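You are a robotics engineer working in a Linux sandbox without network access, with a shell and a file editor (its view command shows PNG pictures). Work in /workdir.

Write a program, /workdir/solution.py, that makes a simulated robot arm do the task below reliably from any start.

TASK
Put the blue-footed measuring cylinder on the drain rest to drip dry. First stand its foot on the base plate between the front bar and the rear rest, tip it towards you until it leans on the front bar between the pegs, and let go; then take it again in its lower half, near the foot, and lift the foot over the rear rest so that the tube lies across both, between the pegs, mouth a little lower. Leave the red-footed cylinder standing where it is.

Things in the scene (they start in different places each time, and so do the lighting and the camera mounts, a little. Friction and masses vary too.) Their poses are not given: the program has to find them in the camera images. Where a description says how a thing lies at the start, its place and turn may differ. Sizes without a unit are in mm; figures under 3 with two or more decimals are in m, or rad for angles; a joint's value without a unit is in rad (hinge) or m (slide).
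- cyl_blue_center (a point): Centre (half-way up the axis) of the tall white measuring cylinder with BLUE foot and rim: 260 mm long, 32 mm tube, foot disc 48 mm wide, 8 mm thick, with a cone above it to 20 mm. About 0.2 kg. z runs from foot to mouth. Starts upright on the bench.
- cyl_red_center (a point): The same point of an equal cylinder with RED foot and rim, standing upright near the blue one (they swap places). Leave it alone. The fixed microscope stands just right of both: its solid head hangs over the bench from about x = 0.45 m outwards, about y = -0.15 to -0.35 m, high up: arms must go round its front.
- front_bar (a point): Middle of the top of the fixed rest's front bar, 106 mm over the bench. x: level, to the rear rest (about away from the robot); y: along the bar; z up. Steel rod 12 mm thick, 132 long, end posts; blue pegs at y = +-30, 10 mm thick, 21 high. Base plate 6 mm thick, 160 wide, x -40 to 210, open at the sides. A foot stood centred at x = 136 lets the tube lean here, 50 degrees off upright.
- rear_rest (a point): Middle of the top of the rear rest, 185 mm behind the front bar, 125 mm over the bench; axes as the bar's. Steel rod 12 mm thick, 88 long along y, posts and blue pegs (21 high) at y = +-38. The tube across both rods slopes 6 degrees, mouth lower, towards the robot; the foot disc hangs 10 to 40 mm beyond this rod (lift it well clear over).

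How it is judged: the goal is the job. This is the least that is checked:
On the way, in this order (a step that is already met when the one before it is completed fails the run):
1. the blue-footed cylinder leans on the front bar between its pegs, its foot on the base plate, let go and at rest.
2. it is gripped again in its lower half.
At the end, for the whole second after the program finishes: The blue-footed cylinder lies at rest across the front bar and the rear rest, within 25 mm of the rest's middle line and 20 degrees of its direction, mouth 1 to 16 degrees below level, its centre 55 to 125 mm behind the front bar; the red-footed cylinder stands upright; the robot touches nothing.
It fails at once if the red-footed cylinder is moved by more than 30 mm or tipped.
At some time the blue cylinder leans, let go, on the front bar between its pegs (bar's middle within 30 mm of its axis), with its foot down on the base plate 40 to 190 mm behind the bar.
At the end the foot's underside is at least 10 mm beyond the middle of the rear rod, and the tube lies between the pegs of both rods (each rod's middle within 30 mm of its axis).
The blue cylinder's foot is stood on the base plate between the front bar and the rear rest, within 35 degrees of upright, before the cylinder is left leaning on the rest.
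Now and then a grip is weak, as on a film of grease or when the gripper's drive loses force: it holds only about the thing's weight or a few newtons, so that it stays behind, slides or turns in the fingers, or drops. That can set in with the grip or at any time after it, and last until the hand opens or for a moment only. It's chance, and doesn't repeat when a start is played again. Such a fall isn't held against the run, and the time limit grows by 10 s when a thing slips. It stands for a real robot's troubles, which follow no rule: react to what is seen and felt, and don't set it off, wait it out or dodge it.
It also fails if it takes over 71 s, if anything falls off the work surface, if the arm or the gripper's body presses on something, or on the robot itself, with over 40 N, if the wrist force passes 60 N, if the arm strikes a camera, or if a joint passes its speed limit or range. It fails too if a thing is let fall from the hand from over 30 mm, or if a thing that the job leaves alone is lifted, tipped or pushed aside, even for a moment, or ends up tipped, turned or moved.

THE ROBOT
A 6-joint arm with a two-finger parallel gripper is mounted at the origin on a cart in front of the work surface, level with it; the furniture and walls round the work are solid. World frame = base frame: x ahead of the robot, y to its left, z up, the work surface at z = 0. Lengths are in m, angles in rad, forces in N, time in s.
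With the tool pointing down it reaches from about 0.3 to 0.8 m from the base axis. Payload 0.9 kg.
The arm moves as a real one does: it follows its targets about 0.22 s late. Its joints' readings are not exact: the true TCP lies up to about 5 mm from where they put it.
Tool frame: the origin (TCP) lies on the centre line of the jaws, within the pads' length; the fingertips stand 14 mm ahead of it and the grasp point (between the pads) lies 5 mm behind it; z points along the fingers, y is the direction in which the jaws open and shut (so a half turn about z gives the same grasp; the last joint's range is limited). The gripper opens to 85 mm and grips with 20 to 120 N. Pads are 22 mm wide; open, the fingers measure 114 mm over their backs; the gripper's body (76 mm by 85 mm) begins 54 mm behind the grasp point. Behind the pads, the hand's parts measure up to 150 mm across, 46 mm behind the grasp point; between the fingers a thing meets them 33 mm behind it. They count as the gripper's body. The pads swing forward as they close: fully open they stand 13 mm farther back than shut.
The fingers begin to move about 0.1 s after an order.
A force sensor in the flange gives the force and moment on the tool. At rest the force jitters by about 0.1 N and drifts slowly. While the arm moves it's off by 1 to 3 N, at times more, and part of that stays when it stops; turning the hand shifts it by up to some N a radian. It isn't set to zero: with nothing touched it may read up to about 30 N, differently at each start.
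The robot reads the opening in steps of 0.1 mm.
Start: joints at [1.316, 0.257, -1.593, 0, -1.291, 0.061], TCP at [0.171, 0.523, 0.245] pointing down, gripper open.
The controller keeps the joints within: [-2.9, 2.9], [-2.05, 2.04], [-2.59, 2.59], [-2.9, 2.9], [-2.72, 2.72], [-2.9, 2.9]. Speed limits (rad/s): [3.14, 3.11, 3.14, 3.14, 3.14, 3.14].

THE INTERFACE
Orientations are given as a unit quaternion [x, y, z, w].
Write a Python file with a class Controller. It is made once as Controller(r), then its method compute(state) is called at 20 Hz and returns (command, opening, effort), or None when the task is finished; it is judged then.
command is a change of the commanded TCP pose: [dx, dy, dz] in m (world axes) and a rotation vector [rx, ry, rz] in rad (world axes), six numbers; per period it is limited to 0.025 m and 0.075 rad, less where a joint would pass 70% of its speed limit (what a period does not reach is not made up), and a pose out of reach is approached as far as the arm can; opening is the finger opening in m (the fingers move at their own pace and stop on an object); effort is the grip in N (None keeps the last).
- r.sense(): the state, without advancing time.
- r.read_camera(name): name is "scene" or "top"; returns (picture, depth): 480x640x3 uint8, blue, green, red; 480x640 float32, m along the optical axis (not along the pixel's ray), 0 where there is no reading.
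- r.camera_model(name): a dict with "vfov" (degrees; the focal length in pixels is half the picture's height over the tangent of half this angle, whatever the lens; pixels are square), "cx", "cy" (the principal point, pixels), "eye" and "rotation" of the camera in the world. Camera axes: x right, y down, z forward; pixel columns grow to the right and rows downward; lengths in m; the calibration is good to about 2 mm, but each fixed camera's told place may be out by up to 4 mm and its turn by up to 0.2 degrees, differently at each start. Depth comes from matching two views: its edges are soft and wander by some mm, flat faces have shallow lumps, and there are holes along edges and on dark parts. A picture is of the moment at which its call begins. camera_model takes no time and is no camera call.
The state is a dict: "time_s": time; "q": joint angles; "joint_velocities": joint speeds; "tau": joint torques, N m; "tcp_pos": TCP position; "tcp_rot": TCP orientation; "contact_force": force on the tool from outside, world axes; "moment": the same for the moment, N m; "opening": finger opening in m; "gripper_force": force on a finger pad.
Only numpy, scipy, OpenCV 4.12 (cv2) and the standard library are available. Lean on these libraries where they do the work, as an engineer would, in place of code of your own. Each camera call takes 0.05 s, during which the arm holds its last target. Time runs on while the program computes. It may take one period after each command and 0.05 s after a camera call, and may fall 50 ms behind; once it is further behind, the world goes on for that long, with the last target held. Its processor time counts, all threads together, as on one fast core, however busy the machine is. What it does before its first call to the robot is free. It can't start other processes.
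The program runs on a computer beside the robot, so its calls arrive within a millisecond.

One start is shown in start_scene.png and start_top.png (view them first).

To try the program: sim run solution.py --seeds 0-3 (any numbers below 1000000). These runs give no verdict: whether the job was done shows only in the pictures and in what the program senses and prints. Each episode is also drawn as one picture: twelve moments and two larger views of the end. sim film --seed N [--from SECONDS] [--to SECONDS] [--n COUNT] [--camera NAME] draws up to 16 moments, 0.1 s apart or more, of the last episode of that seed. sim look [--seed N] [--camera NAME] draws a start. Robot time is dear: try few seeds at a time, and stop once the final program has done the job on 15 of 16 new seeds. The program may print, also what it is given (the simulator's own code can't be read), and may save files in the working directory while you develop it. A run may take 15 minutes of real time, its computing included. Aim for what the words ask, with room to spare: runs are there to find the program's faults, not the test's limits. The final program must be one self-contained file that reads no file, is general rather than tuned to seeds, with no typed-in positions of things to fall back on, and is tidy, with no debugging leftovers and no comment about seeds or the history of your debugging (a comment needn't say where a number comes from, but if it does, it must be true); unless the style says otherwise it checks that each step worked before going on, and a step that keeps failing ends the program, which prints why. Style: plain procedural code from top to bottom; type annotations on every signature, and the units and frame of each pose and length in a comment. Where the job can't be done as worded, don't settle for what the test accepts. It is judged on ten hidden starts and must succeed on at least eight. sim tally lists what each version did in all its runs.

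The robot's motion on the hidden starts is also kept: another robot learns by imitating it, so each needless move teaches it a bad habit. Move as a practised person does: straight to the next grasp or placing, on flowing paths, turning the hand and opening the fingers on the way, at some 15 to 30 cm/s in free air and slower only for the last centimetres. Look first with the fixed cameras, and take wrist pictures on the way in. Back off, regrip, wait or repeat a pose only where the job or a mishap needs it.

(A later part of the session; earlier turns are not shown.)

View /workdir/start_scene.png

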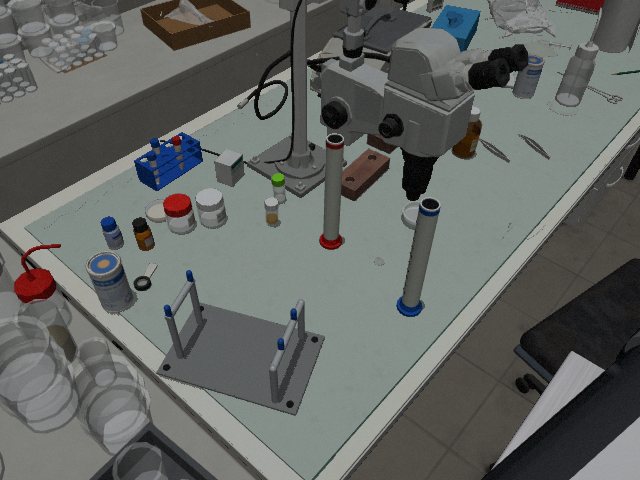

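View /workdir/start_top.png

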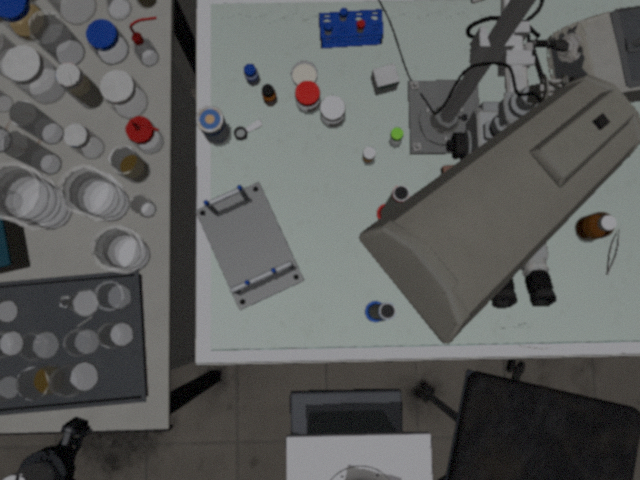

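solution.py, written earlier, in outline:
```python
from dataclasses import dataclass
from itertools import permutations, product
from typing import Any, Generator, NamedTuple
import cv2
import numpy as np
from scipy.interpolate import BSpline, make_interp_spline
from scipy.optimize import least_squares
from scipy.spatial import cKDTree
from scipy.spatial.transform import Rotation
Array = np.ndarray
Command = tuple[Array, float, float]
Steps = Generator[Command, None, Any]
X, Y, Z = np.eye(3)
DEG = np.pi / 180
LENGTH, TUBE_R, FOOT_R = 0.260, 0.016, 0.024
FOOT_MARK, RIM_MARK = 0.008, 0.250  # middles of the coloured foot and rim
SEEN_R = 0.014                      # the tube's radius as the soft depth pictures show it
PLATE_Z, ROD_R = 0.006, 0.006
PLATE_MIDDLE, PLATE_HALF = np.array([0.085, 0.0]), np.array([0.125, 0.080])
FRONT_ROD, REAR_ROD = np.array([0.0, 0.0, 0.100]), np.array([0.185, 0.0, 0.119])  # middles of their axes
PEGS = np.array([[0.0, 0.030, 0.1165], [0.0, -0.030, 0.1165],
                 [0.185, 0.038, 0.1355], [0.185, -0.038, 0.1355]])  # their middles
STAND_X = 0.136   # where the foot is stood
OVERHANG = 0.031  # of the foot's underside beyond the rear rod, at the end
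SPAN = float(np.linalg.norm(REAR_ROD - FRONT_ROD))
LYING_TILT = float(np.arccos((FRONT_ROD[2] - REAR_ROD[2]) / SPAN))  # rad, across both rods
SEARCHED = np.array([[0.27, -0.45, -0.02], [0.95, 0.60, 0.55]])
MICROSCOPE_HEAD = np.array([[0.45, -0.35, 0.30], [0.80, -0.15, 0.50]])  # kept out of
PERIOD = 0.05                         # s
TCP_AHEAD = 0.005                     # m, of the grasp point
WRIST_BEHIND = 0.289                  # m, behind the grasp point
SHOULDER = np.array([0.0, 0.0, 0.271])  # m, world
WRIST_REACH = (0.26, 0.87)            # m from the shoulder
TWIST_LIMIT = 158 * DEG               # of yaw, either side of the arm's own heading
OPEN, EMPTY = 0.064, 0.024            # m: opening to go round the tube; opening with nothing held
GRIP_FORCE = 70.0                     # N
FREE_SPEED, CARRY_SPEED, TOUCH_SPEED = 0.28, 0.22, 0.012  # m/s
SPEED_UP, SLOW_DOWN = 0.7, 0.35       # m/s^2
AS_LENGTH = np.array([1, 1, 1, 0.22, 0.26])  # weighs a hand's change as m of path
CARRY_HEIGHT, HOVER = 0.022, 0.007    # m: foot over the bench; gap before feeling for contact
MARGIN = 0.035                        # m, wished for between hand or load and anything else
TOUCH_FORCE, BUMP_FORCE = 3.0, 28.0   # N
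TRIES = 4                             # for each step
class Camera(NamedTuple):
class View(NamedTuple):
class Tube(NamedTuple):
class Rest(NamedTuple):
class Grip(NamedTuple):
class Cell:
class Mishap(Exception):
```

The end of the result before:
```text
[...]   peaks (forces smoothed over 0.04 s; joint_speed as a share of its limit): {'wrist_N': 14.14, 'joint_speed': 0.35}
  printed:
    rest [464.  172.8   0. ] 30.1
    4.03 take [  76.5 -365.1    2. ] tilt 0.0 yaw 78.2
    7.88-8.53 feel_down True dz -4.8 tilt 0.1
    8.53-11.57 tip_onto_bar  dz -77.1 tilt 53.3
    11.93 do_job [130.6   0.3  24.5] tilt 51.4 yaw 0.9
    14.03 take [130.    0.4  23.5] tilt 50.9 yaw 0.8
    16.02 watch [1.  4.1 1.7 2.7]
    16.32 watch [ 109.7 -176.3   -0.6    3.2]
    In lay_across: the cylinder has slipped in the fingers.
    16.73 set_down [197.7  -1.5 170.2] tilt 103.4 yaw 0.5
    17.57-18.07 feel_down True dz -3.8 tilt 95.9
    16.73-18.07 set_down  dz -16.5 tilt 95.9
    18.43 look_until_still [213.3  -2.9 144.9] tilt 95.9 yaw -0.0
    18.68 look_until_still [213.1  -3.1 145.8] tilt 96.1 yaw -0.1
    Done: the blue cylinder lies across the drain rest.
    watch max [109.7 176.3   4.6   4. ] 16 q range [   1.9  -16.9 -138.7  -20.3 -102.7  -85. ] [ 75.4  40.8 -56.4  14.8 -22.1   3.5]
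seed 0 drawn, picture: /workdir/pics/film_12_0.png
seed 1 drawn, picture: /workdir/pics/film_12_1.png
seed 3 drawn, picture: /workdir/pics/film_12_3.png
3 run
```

```bash
cd /workdir; ls logs; cat > l2.py <<'E'
import pickle,sys
from solution import *
np.set_printoptions(precision=1,suppress=True,linewidth=200,floatmode='fixed')
L=pickle.load(open(sys.argv[1],'rb'));a,b=map(float,sys.argv[2:4]);f0=L[0][0]['contact_force'];m0=L[0][0]['moment'];p=None;k=int(sys.argv[4]) if len(sys.argv)>4 else 1
for i,(s,T,o) in enumerate(L):
    h=sensed_hand(s,T[3]);t=s['time_s']
    if a<=t<=b and i%k==0: print('%.2f'%t,h[:3]*1e3,h[3:]/DEG,'v %.0f'%(np.linalg.norm(h[:3]-p[0][:3])/(t-p[1])*1e3),(s['contact_force']-f0),'M %.2f'%((s['moment']-m0)@sideways(h[3])),'%.1f %.0f'%(s['opening']*1e3,s['gripper_force']))
    p=h,t
E
python3 l2.py logs/4636.pkl 3.7 12.2 2>/dev/null|| python3 l2.py logs/4637.pkl 3.7 12.2;  python3 l2.py logs/4640.pkl 10 12 2
```

View /workdir/pics/film_12_0.png

```text
4632.pkl
4635.pkl
4865.pkl
Traceback (most recent call last):
  File "/workdir/l2.py", line 4, in <module>
    L=pickle.load(open(sys.argv[1],'rb'));a,b=map(float,sys.argv[2:4]);f0=L[0][0]['contact_force'];m0=L[0][0]['moment'];p=None;k=int(sys.argv[4]) if len(sys.argv)>4 else 1
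                  ~~~~^^^^^^^^^^^^^^^^^^
FileNotFoundError: [Errno 2] No such file or directory: 'logs/4637.pkl'
Traceback (most recent call last):
  File "/workdir/l2.py", line 4, in <module>
    L=pickle.load(open(sys.argv[1],'rb'));a,b=map(float,sys.argv[2:4]);f0=L[0][0]['contact_force'];m0=L[0][0]['moment'];p=None;k=int(sys.argv[4]) if len(sys.argv)>4 else 1
                  ~~~~^^^^^^^^^^^^^^^^^^
FileNotFoundError: [Errno 2] No such file or directory: 'logs/4640.pkl'
```

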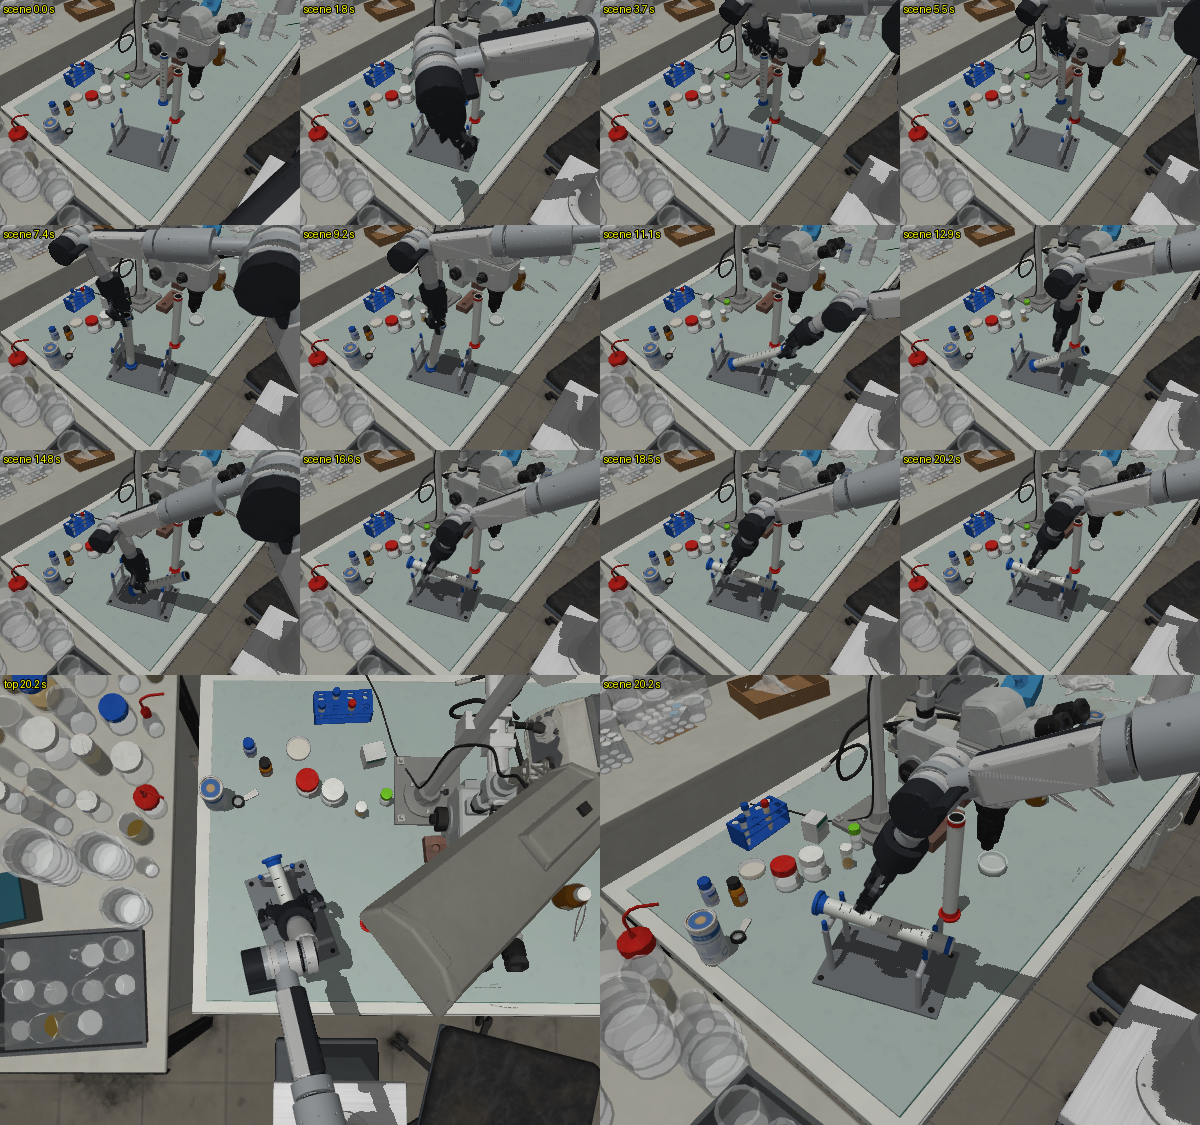

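```bash
cd /workdir; python3 l2.py logs/4635.pkl 3.7 12.0;  python3 l2.py logs/4865.pkl 10 12 2;python3 l2.py logs/4865.pkl 14 17 1
```

```text
3.73 [703.0 -79.2 282.9] [89.8 19.6] v 196 [ 0.2  0.4 -0.1] M -0.21 64.0 0
3.77 [705.7 -84.5 276.3] [89.9 19.7] v 178 [-0.2 -0.3 -0.7] M -0.21 64.0 0
3.83 [708.4 -88.9 270.8] [89.9 19.7] v 151 [-0.0 -0.0 -1.2] M -0.22 64.0 0
3.88 [710.7 -92.6 266.2] [89.9 19.8] v 126 [-0.2  0.0 -0.5] M -0.21 64.0 0
3.92 [712.0 -95.6 261.6] [89.9 19.8] v 113 [0.3 0.3 0.0] M -0.22 64.0 0
3.98 [712.6 -98.0 257.1] [90.0 19.9] v 103 [-0.4 -0.4 -0.2] M -0.23 64.0 0
4.03 [712.8 -99.8 253.2] [90.0 19.9] v 86 [-0.3 -0.3 -0.8] M -0.22 64.0 0
4.12 [ 713.0 -102.2  247.7] [90.1 19.9] v 60 [-0.3 -0.1 -0.7] M -0.23 64.0 0
4.17 [ 713.1 -103.0  245.9] [90.1 19.9] v 38 [-0.1  0.3 -0.7] M -0.24 64.0 0
4.22 [ 713.1 -103.5  244.7] [90.1 19.9] v 26 [-0.3  0.3 -0.5] M -0.24 64.0 0
4.28 [ 713.2 -103.8  243.9] [90.1 19.9] v 18 [-0.1  0.1 -0.5] M -0.22 64.0 0
4.33 [ 713.2 -104.1  243.3] [90.1 19.9] v 12 [-0.6 -0.0 -0.7] M -0.23 64.0 0
4.38 [ 713.2 -104.2  243.0] [90.1 19.9] v 8 [-0.6 -0.2 -0.4] M -0.23 58.2 0
4.42 [ 713.2 -104.4  242.7] [90.1 19.9] v 6 [-0.7  0.2 -0.4] M -0.23 50.8 0
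4.47 [ 713.2 -104.5  242.4] [90.1 19.9] v 5 [-0.6  0.2 -0.2] M -0.24 43.4 0
4.53 [ 713.2 -104.5  242.3] [90.1 19.9] v 4 [-1.1 -0.1  0.3] M -0.23 35.9 0
4.58 [ 713.2 -104.8  242.4] [90.2 20.0] v 6 [ 0.3 -0.6  0.1] M -0.24 30.5 69
4.62 [ 713.2 -104.9  242.4] [90.2 20.0] v 2 [-1.5  0.6  2.0] M -0.24 30.5 69
4.67 [ 713.2 -104.9  242.4] [90.2 20.0] v 0 [-1.6  0.6  2.5] M -0.21 30.5 69
4.72 [ 713.2 -104.9  242.4] [90.2 20.0] v 0 [-1.3  0.7  2.1] M -0.21 30.5 69
4.78 [ 713.2 -105.0  242.4] [90.2 20.0] v 0 [-1.1  0.6  2.0] M -0.24 30.5 69
4.83 [ 712.9 -105.0  242.5] [90.3 20.0] v 8 [-0.5  0.7 -3.4] M -0.41 30.5 69
4.88 [ 712.0 -105.1  243.8] [90.3 20.0] v 30 [-0.7  0.7 -3.8] M -0.40 30.5 69
4.92 [ 712.0 -105.2  246.0] [90.3 20.1] v 45 [-0.3  0.1 -3.8] M -0.36 30.5 69
4.97 [ 712.4 -105.3  248.5] [90.3 20.1] v 51 [-0.7  0.2 -3.1] M -0.35 30.5 69
5.03 [ 712.7 -105.2  250.9] [90.3 20.0] v 48 [ 0.1 -0.0 -3.4] M -0.37 30.5 69
5.08 [ 712.8 -105.0  253.3] [90.3 20.0] v 48 [ 0.4 -0.4 -3.1] M -0.36 30.5 69
5.17 [ 713.0 -105.0  257.3] [90.2 20.0] v 40 [-0.4 -0.2 -3.3] M -0.34 30.5 69
5.22 [ 713.0 -104.9  258.6] [90.2 20.0] v 26 [-0.4 -0.2 -3.1] M -0.35 30.5 69
5.28 [ 712.7 -104.9  259.5] [90.1 20.0] v 18 [-0.3  0.2 -3.3] M -0.36 30.5 69
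5.33 [ 712.2 -104.8  260.0] [89.8 20.0] v 15 [ 0.0 -0.1 -3.0] M -0.36 30.5 69
5.38 [ 711.5 -104.5  260.5] [89.4 20.0] v 19 [-0.1 -0.9 -3.2] M -0.26 30.5 69
5.47 [709.4 -98.5 261.7] [88.1 19.9] v 64 [-0.5 -0.4 -3.4] M -0.30 30.5 69
5.53 [708.3 -93.7 262.3] [87.4 19.9] v 101 [ 0.0 -0.6 -3.1] M -0.30 30.5 69
5.58 [706.6 -87.8 263.0] [86.3 19.9] v 123 [ 0.2 -0.9 -2.8] M -0.29 30.5 69
5.62 [704.5 -80.8 263.5] [85.2 19.9] v 146 [ 0.1 -0.6 -2.5] M -0.30 30.5 69
5.67 [701.9 -73.1 263.6] [83.9 19.8] v 163 [ 0.2 -0.7 -2.2] M -0.31 30.5 69
5.78 [695.7 -56.1 263.5] [81.1 19.8] v 181 [ 0.3 -0.2 -3.0] M -0.39 30.5 69
5.83 [692.8 -47.9 263.5] [79.7 19.8] v 174 [ 0.3 -0.3 -3.2] M -0.34 30.5 69
5.88 [689.7 -39.6 263.5] [78.3 19.8] v 177 [-0.5  0.5 -3.1] M -0.32 30.5 69
5.92 [686.4 -31.1 263.4] [76.8 19.8] v 183 [-0.9  0.4 -2.8] M -0.34 30.5 69
5.97 [683.0 -22.4 263.1] [75.3 19.7] v 187 [ 0.4  0.2 -3.0] M -0.34 30.5 69
6.08 [675.5  -4.4 262.6] [72.3 19.8] v 195 [-0.1 -0.3 -2.8] M -0.39 30.5 69
6.12 [672.0   4.0 262.4] [70.9 19.8] v 181 [ 0.2 -1.3 -3.2] M -0.35 30.5 69
6.17 [668.4  12.3 262.4] [69.4 19.8] v 182 [-0.4 -1.3 -3.1] M -0.33 30.5 69
6.22 [665.0  20.9 262.9] [67.8 19.8] v 186 [-0.8 -0.5 -3.3] M -0.34 30.5 69
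6.28 [661.8  29.7 263.5] [66.3 19.7] v 187 [-0.0 -0.2 -3.3] M -0.34 30.5 69
6.38 [655.1  47.8 264.9] [63.2 19.6] v 194 [-0.2  0.4 -3.5] M -0.38 30.5 69
6.42 [652.0  56.2 265.1] [61.7 19.6] v 179 [ 0.6 -0.8 -3.3] M -0.33 30.5 69
6.47 [648.7  64.7 265.1] [60.2 19.6] v 181 [-0.1 -1.2 -2.7] M -0.32 30.5 69
6.53 [645.4  73.3 265.0] [58.7 19.6] v 186 [-0.7 -0.7 -3.2] M -0.34 30.5 69
6.58 [642.1  82.1 264.9] [57.2 19.6] v 188 [ 0.2 -0.5 -2.6] M -0.33 30.5 69
6.67 [635.4 100.2 264.6] [54.1 19.5] v 193 [ 0.0  0.4 -2.9] M -0.36 30.5 69
6.72 [632.2 108.6 264.5] [52.7 19.5] v 179 [ 0.7 -0.4 -3.2] M -0.34 30.5 69
6.78 [629.0 117.1 264.4] [51.2 19.5] v 181 [ 0.7 -0.3 -2.8] M -0.32 30.5 69
6.83 [625.7 125.8 264.3] [49.7 19.5] v 186 [ 0.0 -1.0 -3.4] M -0.34 30.5 69
6.88 [622.4 134.5 264.1] [48.1 19.5] v 188 [ 0.1 -0.9 -3.2] M -0.33 30.5 69
6.97 [615.7 152.6 263.7] [45.1 19.5] v 193 [ 0.5 -0.2 -2.8] M -0.37 30.5 69
7.03 [612.5 161.0 263.4] [43.6 19.5] v 179 [ 1.0 -1.6 -3.3] M -0.34 30.5 69
7.08 [609.3 169.4 263.2] [42.1 19.5] v 180 [ 0.4 -1.4 -2.6] M -0.34 30.5 69
7.12 [606.1 177.9 262.9] [40.7 19.5] v 181 [ 0.9 -0.8 -3.9] M -0.34 30.5 69
7.17 [603.0 186.2 262.6] [39.3 19.5] v 177 [-0.2 -1.2 -3.3] M -0.34 30.5 69
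7.28 [597.2 201.7 261.8] [36.7 19.5] v 166 [ 0.1 -0.4 -3.3] M -0.36 30.5 69
7.33 [594.7 208.2 261.4] [35.6 19.5] v 139 [ 0.3 -1.4 -2.7] M -0.35 30.5 69
7.38 [592.4 214.0 261.0] [34.6 19.5] v 126 [ 0.0 -1.0 -2.6] M -0.35 30.5 69
7.42 [590.4 219.4 260.5] [33.7 19.5] v 115 [ 0.3 -0.5 -3.1] M -0.34 30.5 69
7.47 [588.6 224.1 260.0] [32.8 19.5] v 102 [ 0.8 -0.7 -2.8] M -0.35 30.5 69
7.58 [585.7 231.7 258.8] [31.6 19.5] v 82 [ 0.3 -1.0 -2.9] M -0.35 30.5 69
7.62 [584.6 234.4 258.0] [31.1 19.6] v 61 [ 0.5 -0.8 -2.9] M -0.33 30.5 69
7.67 [583.7 236.4 256.8] [30.8 19.7] v 50 [ 0.3 -1.1 -2.5] M -0.35 30.5 69
7.72 [583.1 237.9 255.7] [30.6 19.7] v 39 [ 0.2 -1.4 -2.9] M -0.34 30.5 69
7.78 [582.6 238.9 254.8] [30.4 19.8] v 29 [ 0.1 -1.5 -3.2] M -0.35 30.5 69
7.88 [582.1 240.0 253.6] [30.2 19.9] v 17 [ 0.4 -1.3 -2.5] M -0.36 30.5 69
7.92 [581.9 240.4 253.3] [30.2 19.9] v 10 [ 0.3 -1.5 -2.7] M -0.36 30.5 69
7.97 [581.7 240.8 253.1] [30.2 19.9] v 9 [ 0.4 -0.9 -3.0] M -0.35 30.5 69
8.03 [581.6 241.2 253.0] [30.1 19.9] v 9 [ 0.3 -1.1 -2.3] M -0.34 30.5 69
8.07 [581.4 241.5 252.9] [30.1 20.0] v 7 [ 0.4 -1.3 -2.6] M -0.35 30.5 69
8.12 [581.3 241.7 252.7] [30.1 20.0] v 6 [ 0.4 -1.4 -2.7] M -0.34 30.5 69
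8.18 [581.3 241.9 252.5] [30.1 20.0] v 6 [ 0.2 -1.5 -3.0] M -0.32 30.5 69
8.22 [581.7 242.2 252.2] [30.1 19.9] v 11 [ 0.2 -1.2 -3.0] M -0.37 30.5 69
8.28 [582.0 242.4 251.8] [30.1 19.8] v 11 [ 0.1 -0.9 -2.5] M -0.36 30.5 69
8.32 [582.0 242.5 251.2] [30.1 19.8] v 14 [ 0.3 -1.2 -2.7] M -0.35 30.5 69
8.38 [581.9 242.4 250.3] [30.1 19.8] v 18 [ 0.2 -1.2 -2.7] M -0.34 30.5 69
8.43 [581.7 242.4 249.4] [30.1 19.9] v 19 [ 0.3 -1.5 -2.6] M -0.34 30.5 69
8.47 [581.5 242.3 248.9] [30.1 19.9] v 11 [-0.2 -0.9  4.6] M 0.02 30.5 70
8.53 [581.6 242.3 248.8] [30.1 19.9] v 1 [ 0.4 -0.5  6.9] M 0.14 30.5 70
8.57 [581.6 242.4 248.8] [30.1 19.9] v 1 [ 0.3 -0.6  7.9] M 0.21 30.5 70
8.62 [581.6 242.4 248.8] [30.1 19.9] v 0 [ 0.3 -0.4  7.8] M 0.20 30.5 70
8.68 [581.5 242.4 248.8] [30.1 19.9] v 2 [ 0.5  0.1 11.9] M 0.34 30.5 70
8.72 [581.1 242.1 248.8] [30.1 19.8] v 9 [ 1.0  0.3 14.0] M 0.36 30.5 71
8.78 [580.4 241.8 248.8] [30.1 19.6] v 15 [ 0.9  0.6 13.3] M 0.36 30.5 71
8.82 [579.1 241.2 248.9] [30.1 19.3] v 29 [ 0.8  0.2 11.6] M 0.29 30.5 71
8.88 [577.2 240.2 249.0] [30.2 18.7] v 43 [ 1.1 -0.6 10.2] M 0.20 30.5 71
8.93 [574.7 239.0 249.1] [30.2 18.1] v 56 [ 1.9 -1.3  8.0] M 0.14 30.5 70
8.97 [571.5 237.5 249.2] [30.2 17.2] v 70 [ 2.6 -1.8  6.1] M 0.06 30.5 70
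9.03 [567.7 235.8 249.3] [30.2 16.3] v 83 [ 2.2 -1.7  3.8] M 0.01 30.5 70
9.07 [563.5 233.6 249.3] [30.2 15.1] v 96 [ 2.0 -1.8  2.1] M -0.02 30.5 69
9.12 [558.8 230.9 249.2] [30.3 13.9] v 108 [ 2.0 -3.0  0.4] M -0.06 30.5 69
9.18 [553.6 228.1 249.0] [30.3 12.5] v 119 [ 1.8 -2.2 -0.0] M -0.09 30.5 69
9.22 [547.9 225.2 248.7] [30.3 11.0] v 128 [ 1.1 -1.1 -1.8] M -0.10 30.5 69
9.28 [541.8 222.1 248.1] [30.3  9.4] v 137 [ 0.3 -1.1 -2.6] M -0.11 30.5 69
9.32 [535.5 218.7 247.3] [30.4  7.7] v 144 [ 0.1 -1.6 -2.5] M -0.10 30.5 69
9.38 [529.0 215.0 246.4] [30.4  5.9] v 151 [-0.1 -0.4 -2.2] M -0.04 30.5 69
9.43 [522.4 211.1 245.2] [30.4  4.0] v 156 [-0.1 -0.7 -2.0] M -0.00 30.5 69
9.47 [515.6 207.1 243.7] [30.4  2.1] v 161 [ 0.5 -1.4 -1.9] M 0.04 30.5 69
9.53 [508.7 203.1 241.8] [30.4  0.1] v 164 [ 0.4 -1.2 -1.7] M 0.09 30.5 69
9.57 [501.7 199.0 239.6] [30.4 -1.9] v 167 [ 0.5 -1.3 -1.5] M 0.15 30.5 69
9.62 [494.7 195.0 237.0] [30.4 -3.9] v 169 [ 0.3 -0.8 -1.7] M 0.19 30.5 69
9.68 [487.8 191.0 234.2] [30.4 -5.8] v 169 [ 0.2 -1.6 -1.8] M 0.24 30.5 69
9.72 [481.1 187.1 231.1] [30.4 -7.8] v 168 [ 0.5 -1.1 -2.1] M 0.27 30.5 69
9.78 [474.5 183.3 227.8] [30.4 -9.8] v 166 [ 0.2 -0.7 -1.7] M 0.32 30.5 69
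9.82 [468.1 179.6 224.3] [ 30.4 -11.7] v 163 [ 0.3 -1.2 -1.9] M 0.37 30.5 69
9.88 [461.9 176.1 220.6] [ 30.4 -13.6] v 159 [ 0.4 -1.3 -1.9] M 0.41 30.5 69
9.93 [456.1 172.7 216.8] [ 30.4 -15.4] v 154 [ 1.0 -1.2 -1.4] M 0.46 30.5 69
9.97 [450.6 169.6 213.0] [ 30.4 -17.1] v 148 [ 0.4 -1.2 -2.8] M 0.51 30.5 69
10.03 [445.5 166.6 209.2] [ 30.4 -18.7] v 141 [-0.0 -0.4 -2.5] M 0.54 30.5 69
10.07 [440.7 163.9 205.5] [ 30.4 -20.2] v 132 [ 0.8 -0.3 -2.2] M 0.57 30.5 69
10.12 [436.4 161.4 202.0] [ 30.4 -21.7] v 122 [-0.1 -0.6 -2.1] M 0.60 30.5 69
10.18 [432.5 159.2 198.6] [ 30.4 -22.9] v 112 [-0.2 -1.1 -2.1] M 0.64 30.5 69
10.22 [429.1 157.2 195.5] [ 30.4 -24.1] v 100 [ 0.4 -1.3 -1.7] M 0.66 30.5 69
10.28 [426.2 155.4 192.8] [ 30.3 -25.1] v 87 [ 0.5 -1.4 -2.0] M 0.69 30.5 69
10.32 [423.8 153.9 190.4] [ 30.3 -25.9] v 73 [-0.4 -1.4 -2.2] M 0.70 30.5 69
10.38 [421.9 152.8 188.5] [ 30.3 -26.6] v 59 [ 0.0 -0.7 -2.2] M 0.72 30.5 69
10.43 [420.5 151.8 187.0] [ 30.3 -27.1] v 46 [-0.5 -1.3 -2.2] M 0.73 30.5 69
10.47 [419.6 151.0 185.9] [ 30.3 -27.6] v 33 [-0.1 -1.2 -2.2] M 0.72 30.5 69
10.53 [419.0 150.2 185.2] [ 30.3 -28.0] v 26 [ 0.1 -0.7 -1.9] M 0.73 30.5 69
10.57 [418.4 149.4 184.5] [ 30.3 -28.4] v 23 [ 0.2 -0.7 -2.0] M 0.72 30.5 69
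10.62 [417.8 148.7 183.9] [ 30.2 -28.8] v 21 [ 0.3 -1.2 -2.4] M 0.73 30.5 69
10.68 [417.3 148.0 183.4] [ 30.2 -29.1] v 20 [ 0.1 -1.0 -2.1] M 0.73 30.5 69
10.72 [416.8 147.5 182.8] [ 30.2 -29.4] v 19 [ 0.7 -1.0 -2.3] M 0.74 30.5 69
10.78 [416.2 146.9 182.2] [ 30.2 -29.6] v 19 [ 0.1 -0.8 -2.1] M 0.75 30.5 69
10.82 [415.6 146.5 181.7] [ 30.2 -29.9] v 19 [-0.0 -0.7 -1.6] M 0.74 30.5 69
10.88 [415.1 146.0 181.1] [ 30.2 -30.1] v 19 [ 0.4 -1.0 -1.8] M 0.74 30.5 69
10.93 [414.5 145.6 180.5] [ 30.1 -30.4] v 18 [ 0.1 -0.8 -1.5] M 0.75 30.5 69
10.97 [413.9 145.2 179.8] [ 30.1 -30.6] v 19 [ 0.5 -1.0 -1.9] M 0.75 30.5 69
11.03 [413.4 144.9 179.2] [ 30.1 -30.8] v 19 [ 0.3 -1.0 -1.7] M 0.78 30.5 69
11.07 [412.8 144.5 178.5] [ 30.1 -31.1] v 19 [ 0.3 -0.8 -2.1] M 0.77 30.5 69
11.12 [412.2 144.2 177.9] [ 30.1 -31.3] v 19 [ 0.5 -0.6 -1.9] M 0.77 30.5 69
11.18 [411.7 143.8 177.2] [ 30.1 -31.5] v 19 [ 0.3 -0.8 -1.9] M 0.77 30.5 69
11.22 [411.1 143.5 176.6] [ 30.1 -31.8] v 19 [ 0.1 -0.9 -1.5] M 0.78 30.5 69
11.28 [410.5 143.2 175.9] [ 30.1 -32.0] v 19 [ 0.2 -0.8 -2.0] M 0.79 30.5 69
11.32 [410.0 142.9 175.2] [ 30.1 -32.2] v 19 [ 0.2 -1.0 -2.2] M 0.80 30.5 69
11.38 [409.4 142.5 174.5] [ 30.1 -32.4] v 19 [ 0.4 -0.7 -1.6] M 0.80 30.5 69
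11.43 [408.8 142.2 173.8] [ 30.1 -32.7] v 19 [ 0.2 -0.9 -1.9] M 0.80 30.5 69
11.47 [408.3 141.9 173.1] [ 30.1 -32.9] v 19 [-0.1 -0.8 -2.1] M 0.81 30.5 69
11.53 [407.7 141.6 172.5] [ 30.1 -33.1] v 19 [ 0.3 -0.9 -1.8] M 0.81 30.5 69
11.57 [407.2 141.2 171.8] [ 30.1 -33.3] v 19 [-0.0 -0.7 -1.6] M 0.83 30.5 69
11.62 [406.6 140.9 171.1] [ 30.1 -33.6] v 19 [ 0.3 -0.7 -1.9] M 0.82 30.5 69
11.68 [406.1 140.6 170.4] [ 30.1 -33.8] v 18 [ 0.1 -1.3 -1.8] M 0.83 30.5 69
11.72 [406.0 140.4 170.2] [ 30.1 -34.0] v 6 [-0.0 -1.1  0.3] M 0.42 36.4 0
11.78 [406.1 140.3 170.3] [ 30.1 -34.2] v 3 [ 0.2 -1.1  0.5] M 0.39 43.7 0
11.82 [405.9 140.2 170.1] [ 30.1 -34.3] v 5 [ 0.2 -1.1  0.3] M 0.40 51.2 0
11.88 [405.7 140.1 169.9] [ 30.1 -34.3] v 7 [ 0.3 -1.0  0.4] M 0.40 58.5 0
11.93 [405.5 140.1 169.6] [ 30.1 -34.3] v 7 [ 0.4 -0.8  0.3] M 0.40 63.7 0
10.02 [470.7 207.1 209.0] [ 36.5 -18.8] v 140 [-3.8 -1.8 -1.5] M 0.59 30.4 70
10.12 [462.3 201.1 201.8] [ 36.5 -21.7] v 122 [-3.8 -2.5 -1.2] M 0.58 30.4 70
10.22 [455.4 196.1 195.3] [ 36.5 -24.1] v 100 [-4.0 -2.6 -1.2] M 0.57 30.4 70
10.32 [450.4 192.5 190.3] [ 36.4 -25.9] v 73 [-3.7 -1.8 -2.2] M 0.48 30.4 69
10.42 [447.3 190.1 186.8] [ 36.4 -27.2] v 46 [-4.3 -0.9 -2.4] M 0.47 30.4 69
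10.52 [445.6 188.5 184.7] [ 36.4 -28.1] v 28 [-3.4 -1.5 -3.2] M 0.57 30.4 69
10.62 [444.2 187.3 183.2] [ 36.4 -28.7] v 23 [-2.9 -1.3 -3.9] M 0.68 30.4 69
10.72 [443.0 186.2 182.0] [ 36.4 -29.3] v 19 [-3.5 -1.6 -3.7] M 0.73 30.4 69
10.82 [442.0 185.4 181.0] [ 36.4 -29.9] v 17 [-3.3 -1.0 -3.9] M 0.73 30.4 69
10.92 [440.9 184.6 179.8] [ 36.4 -30.4] v 18 [-3.2 -1.2 -3.9] M 0.74 30.4 69
11.02 [439.9 183.7 178.6] [ 36.4 -30.8] v 18 [-3.3 -1.3 -3.8] M 0.75 30.4 69
11.12 [438.8 183.0 177.3] [ 36.4 -31.3] v 18 [-3.3 -1.5 -3.9] M 0.76 30.4 69
11.22 [437.8 182.2 176.0] [ 36.4 -31.8] v 19 [-3.4 -1.4 -3.6] M 0.76 30.4 69
11.32 [436.7 181.4 174.6] [ 36.4 -32.2] v 19 [-3.2 -0.9 -3.7] M 0.76 30.4 69
11.42 [435.7 180.6 173.3] [ 36.4 -32.7] v 19 [-3.2 -1.4 -4.2] M 0.77 30.4 69
11.52 [434.8 180.0 172.1] [ 36.4 -33.2] v 14 [-3.2 -1.2 -2.9] M 0.55 30.4 69
11.62 [434.2 179.4 171.2] [ 36.4 -33.7] v 12 [-3.9 -0.2 -1.7] M 0.23 30.4 69
11.72 [433.5 178.7 170.2] [ 36.4 -34.1] v 15 [-3.4 -1.9 -1.6] M 0.33 36.4 0
11.82 [432.6 178.1 169.1] [ 36.4 -34.2] v 12 [-3.6 -1.7 -1.9] M 0.34 51.2 0
11.92 [432.4 177.9 168.7] [ 36.4 -34.2] v 4 [-3.7 -1.6 -1.8] M 0.33 63.7 0
14.02 [549.9 261.6  80.7] [36.3 17.7] v 70 [-1.4 -0.4  0.2] M -0.19 64.0 0
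14.12 [548.8 261.0  76.2] [36.3 17.8] v 46 [-1.3 -0.2  0.5] M -0.18 64.0 0
14.17 [548.4 260.9  74.9] [36.3 17.8] v 28 [-1.2 -0.1  1.3] M -0.19 64.0 0
14.22 [548.2 260.7  74.0] [36.3 17.8] v 19 [-1.2 -0.1  0.6] M -0.18 64.0 0
14.27 [548.1 260.7  73.3] [36.3 17.8] v 13 [-1.4 -0.1  0.8] M -0.19 64.0 0
14.32 [548.0 260.6  72.9] [36.3 17.8] v 9 [-1.8 -0.2  0.6] M -0.18 58.2 0
14.37 [547.9 260.6  72.6] [36.3 17.8] v 7 [-1.7 -0.1  0.7] M -0.18 50.8 0
14.42 [547.8 260.5  72.4] [36.3 17.9] v 5 [-1.8 -0.1  0.5] M -0.19 43.4 0
14.47 [547.8 260.5  72.2] [36.3 17.9] v 4 [-1.7  0.1  0.5] M -0.17 35.9 0
14.52 [547.9 260.7  72.3] [36.3 17.8] v 5 [-0.1  2.9  4.9] M -0.51 30.0 69
14.57 [548.0 260.8  72.2] [36.3 17.8] v 3 [0.0 2.0 6.3] M -0.35 30.0 69
14.62 [548.0 260.8  72.2] [36.4 17.8] v 1 [-0.5  1.9  6.8] M -0.18 30.0 69
14.67 [548.0 260.9  72.1] [36.3 17.8] v 2 [-1.1  2.3 10.5] M 0.08 30.0 69
14.72 [548.1 260.9  71.9] [36.3 17.7] v 3 [-1.9  2.8 14.0] M 0.33 30.0 69
14.77 [548.1 260.9  72.0] [36.4 17.4] v 1 [-2.3  2.6 10.0] M 0.33 30.0 69
14.87 [548.3 261.1  73.1] [36.4 15.9] v 12 [0.6 0.9 1.5] M -0.31 30.0 69
14.92 [548.8 261.6  75.0] [36.5 14.8] v 41 [1.4 0.0 0.6] M -0.38 30.0 69
14.97 [549.0 262.5  77.4] [36.6 13.4] v 50 [ 1.1 -0.7 -0.1] M -0.42 30.0 69
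15.02 [548.8 263.7  80.3] [36.6 11.7] v 63 [-0.0 -0.6 -0.9] M -0.39 30.0 69
15.07 [548.4 264.6  83.6] [36.7  9.8] v 70 [-0.8 -0.2 -1.2] M -0.32 30.0 69
15.17 [548.0 265.4  90.8] [36.7  5.5] v 72 [-2.4 -0.8 -2.5] M -0.16 29.9 69
15.22 [547.9 265.6  94.5] [36.7  3.4] v 73 [-2.7 -0.6 -2.7] M -0.13 29.9 69
15.27 [548.0 265.8  97.6] [36.8  1.2] v 64 [-2.5  0.1 -2.4] M -0.13 29.9 69
15.32 [547.8 265.8 100.7] [36.8 -1.0] v 62 [-2.1 -0.4 -3.4] M -0.08 29.9 69
15.37 [547.4 265.7 103.9] [36.8 -3.3] v 64 [-2.1 -1.4 -2.4] M -0.02 29.9 69
15.47 [546.5 265.4 110.5] [36.8 -8.1] v 66 [-3.2 -1.4 -3.1] M 0.06 29.9 69
15.52 [546.0 265.1 113.8] [ 36.8 -10.3] v 67 [-3.0 -0.7 -2.6] M 0.11 29.9 69
15.57 [545.6 265.0 116.8] [ 36.9 -12.6] v 60 [-2.9 -0.9 -3.4] M 0.12 29.9 69
15.62 [544.9 264.8 119.7] [ 36.9 -14.9] v 60 [-3.2 -1.3 -3.4] M 0.17 29.9 69
15.67 [544.0 264.4 122.7] [ 36.9 -17.2] v 63 [-3.3 -1.1 -3.7] M 0.21 29.9 69
15.77 [541.9 263.7 128.9] [ 36.9 -22.0] v 66 [-3.2 -1.0 -4.8] M 0.31 29.9 69
15.82 [540.9 263.3 132.0] [ 37.0 -24.2] v 65 [-3.6 -1.6 -4.6] M 0.35 29.9 69
15.87 [540.7 263.5 135.2] [ 36.9 -26.4] v 64 [-4.3 -2.5 -4.2] M 0.41 29.9 69
15.92 [541.9 264.3 138.6] [ 36.9 -28.3] v 74 [-4.2 -2.2 -4.5] M 0.50 29.9 69
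15.97 [545.1 266.2 142.3] [ 36.8 -29.9] v 105 [-4.9 -2.8 -3.8] M 0.52 29.9 69
16.07 [555.5 271.8 148.9] [ 36.6 -31.8] v 136 [-4.9 -2.2 -5.0] M 0.48 29.9 69
16.12 [562.7 275.5 152.5] [ 36.5 -32.3] v 177 [-4.5 -2.9 -4.7] M 0.48 29.9 69
16.17 [570.5 280.1 155.4] [ 36.2 -32.7] v 190 [-3.5 -0.7 -3.2] M 0.36 29.9 69
16.22 [577.1 284.2 156.6] [ 36.2 -32.5] v 157 [-3.8 -1.7 -3.8] M 0.36 29.9 69
16.27 [582.1 287.9 156.1] [ 36.3 -31.9] v 125 [-3.3 -0.7 -4.0] M 0.38 29.9 69
16.37 [589.4 293.5 152.9] [ 36.3 -30.2] v 97 [-3.4 -1.5 -3.9] M 0.36 29.9 69
16.42 [591.8 295.4 150.9] [ 36.3 -29.4] v 72 [-3.4 -1.3 -3.8] M 0.36 29.9 69
16.47 [593.6 296.8 149.1] [ 36.3 -28.6] v 58 [-3.5 -1.4 -4.3] M 0.37 29.9 69
16.52 [595.0 297.7 147.4] [ 36.3 -27.9] v 48 [-3.8 -1.5 -3.8] M 0.37 29.9 69
16.57 [596.0 298.5 146.1] [ 36.3 -27.3] v 37 [-3.8 -1.6 -4.0] M 0.37 29.9 69
16.62 [596.9 299.2 145.2] [ 36.3 -26.9] v 28 [-3.2 -1.2 -3.6] M 0.36 29.9 69
16.67 [597.5 299.6 144.6] [ 36.3 -26.6] v 19 [-3.6 -1.7 -3.7] M 0.34 29.9 69
16.77 [598.1 300.2 144.3] [ 36.3 -26.2] v 9 [-3.6 -1.7 -3.6] M 0.34 29.9 69
16.82 [598.3 300.3 144.3] [ 36.4 -26.2] v 5 [-3.6 -1.6 -3.5] M 0.33 29.9 69
16.87 [598.3 300.3 144.3] [ 36.4 -26.2] v 1 [-3.6 -1.8 -3.7] M 0.36 29.9 69
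16.92 [598.3 300.3 144.3] [ 36.4 -26.2] v 0 [-3.6 -1.7 -3.6] M 0.35 29.9 69
16.97 [598.3 300.3 144.3] [ 36.4 -26.2] v 0 [-3.5 -1.8 -3.7] M 0.36 29.9 69
```

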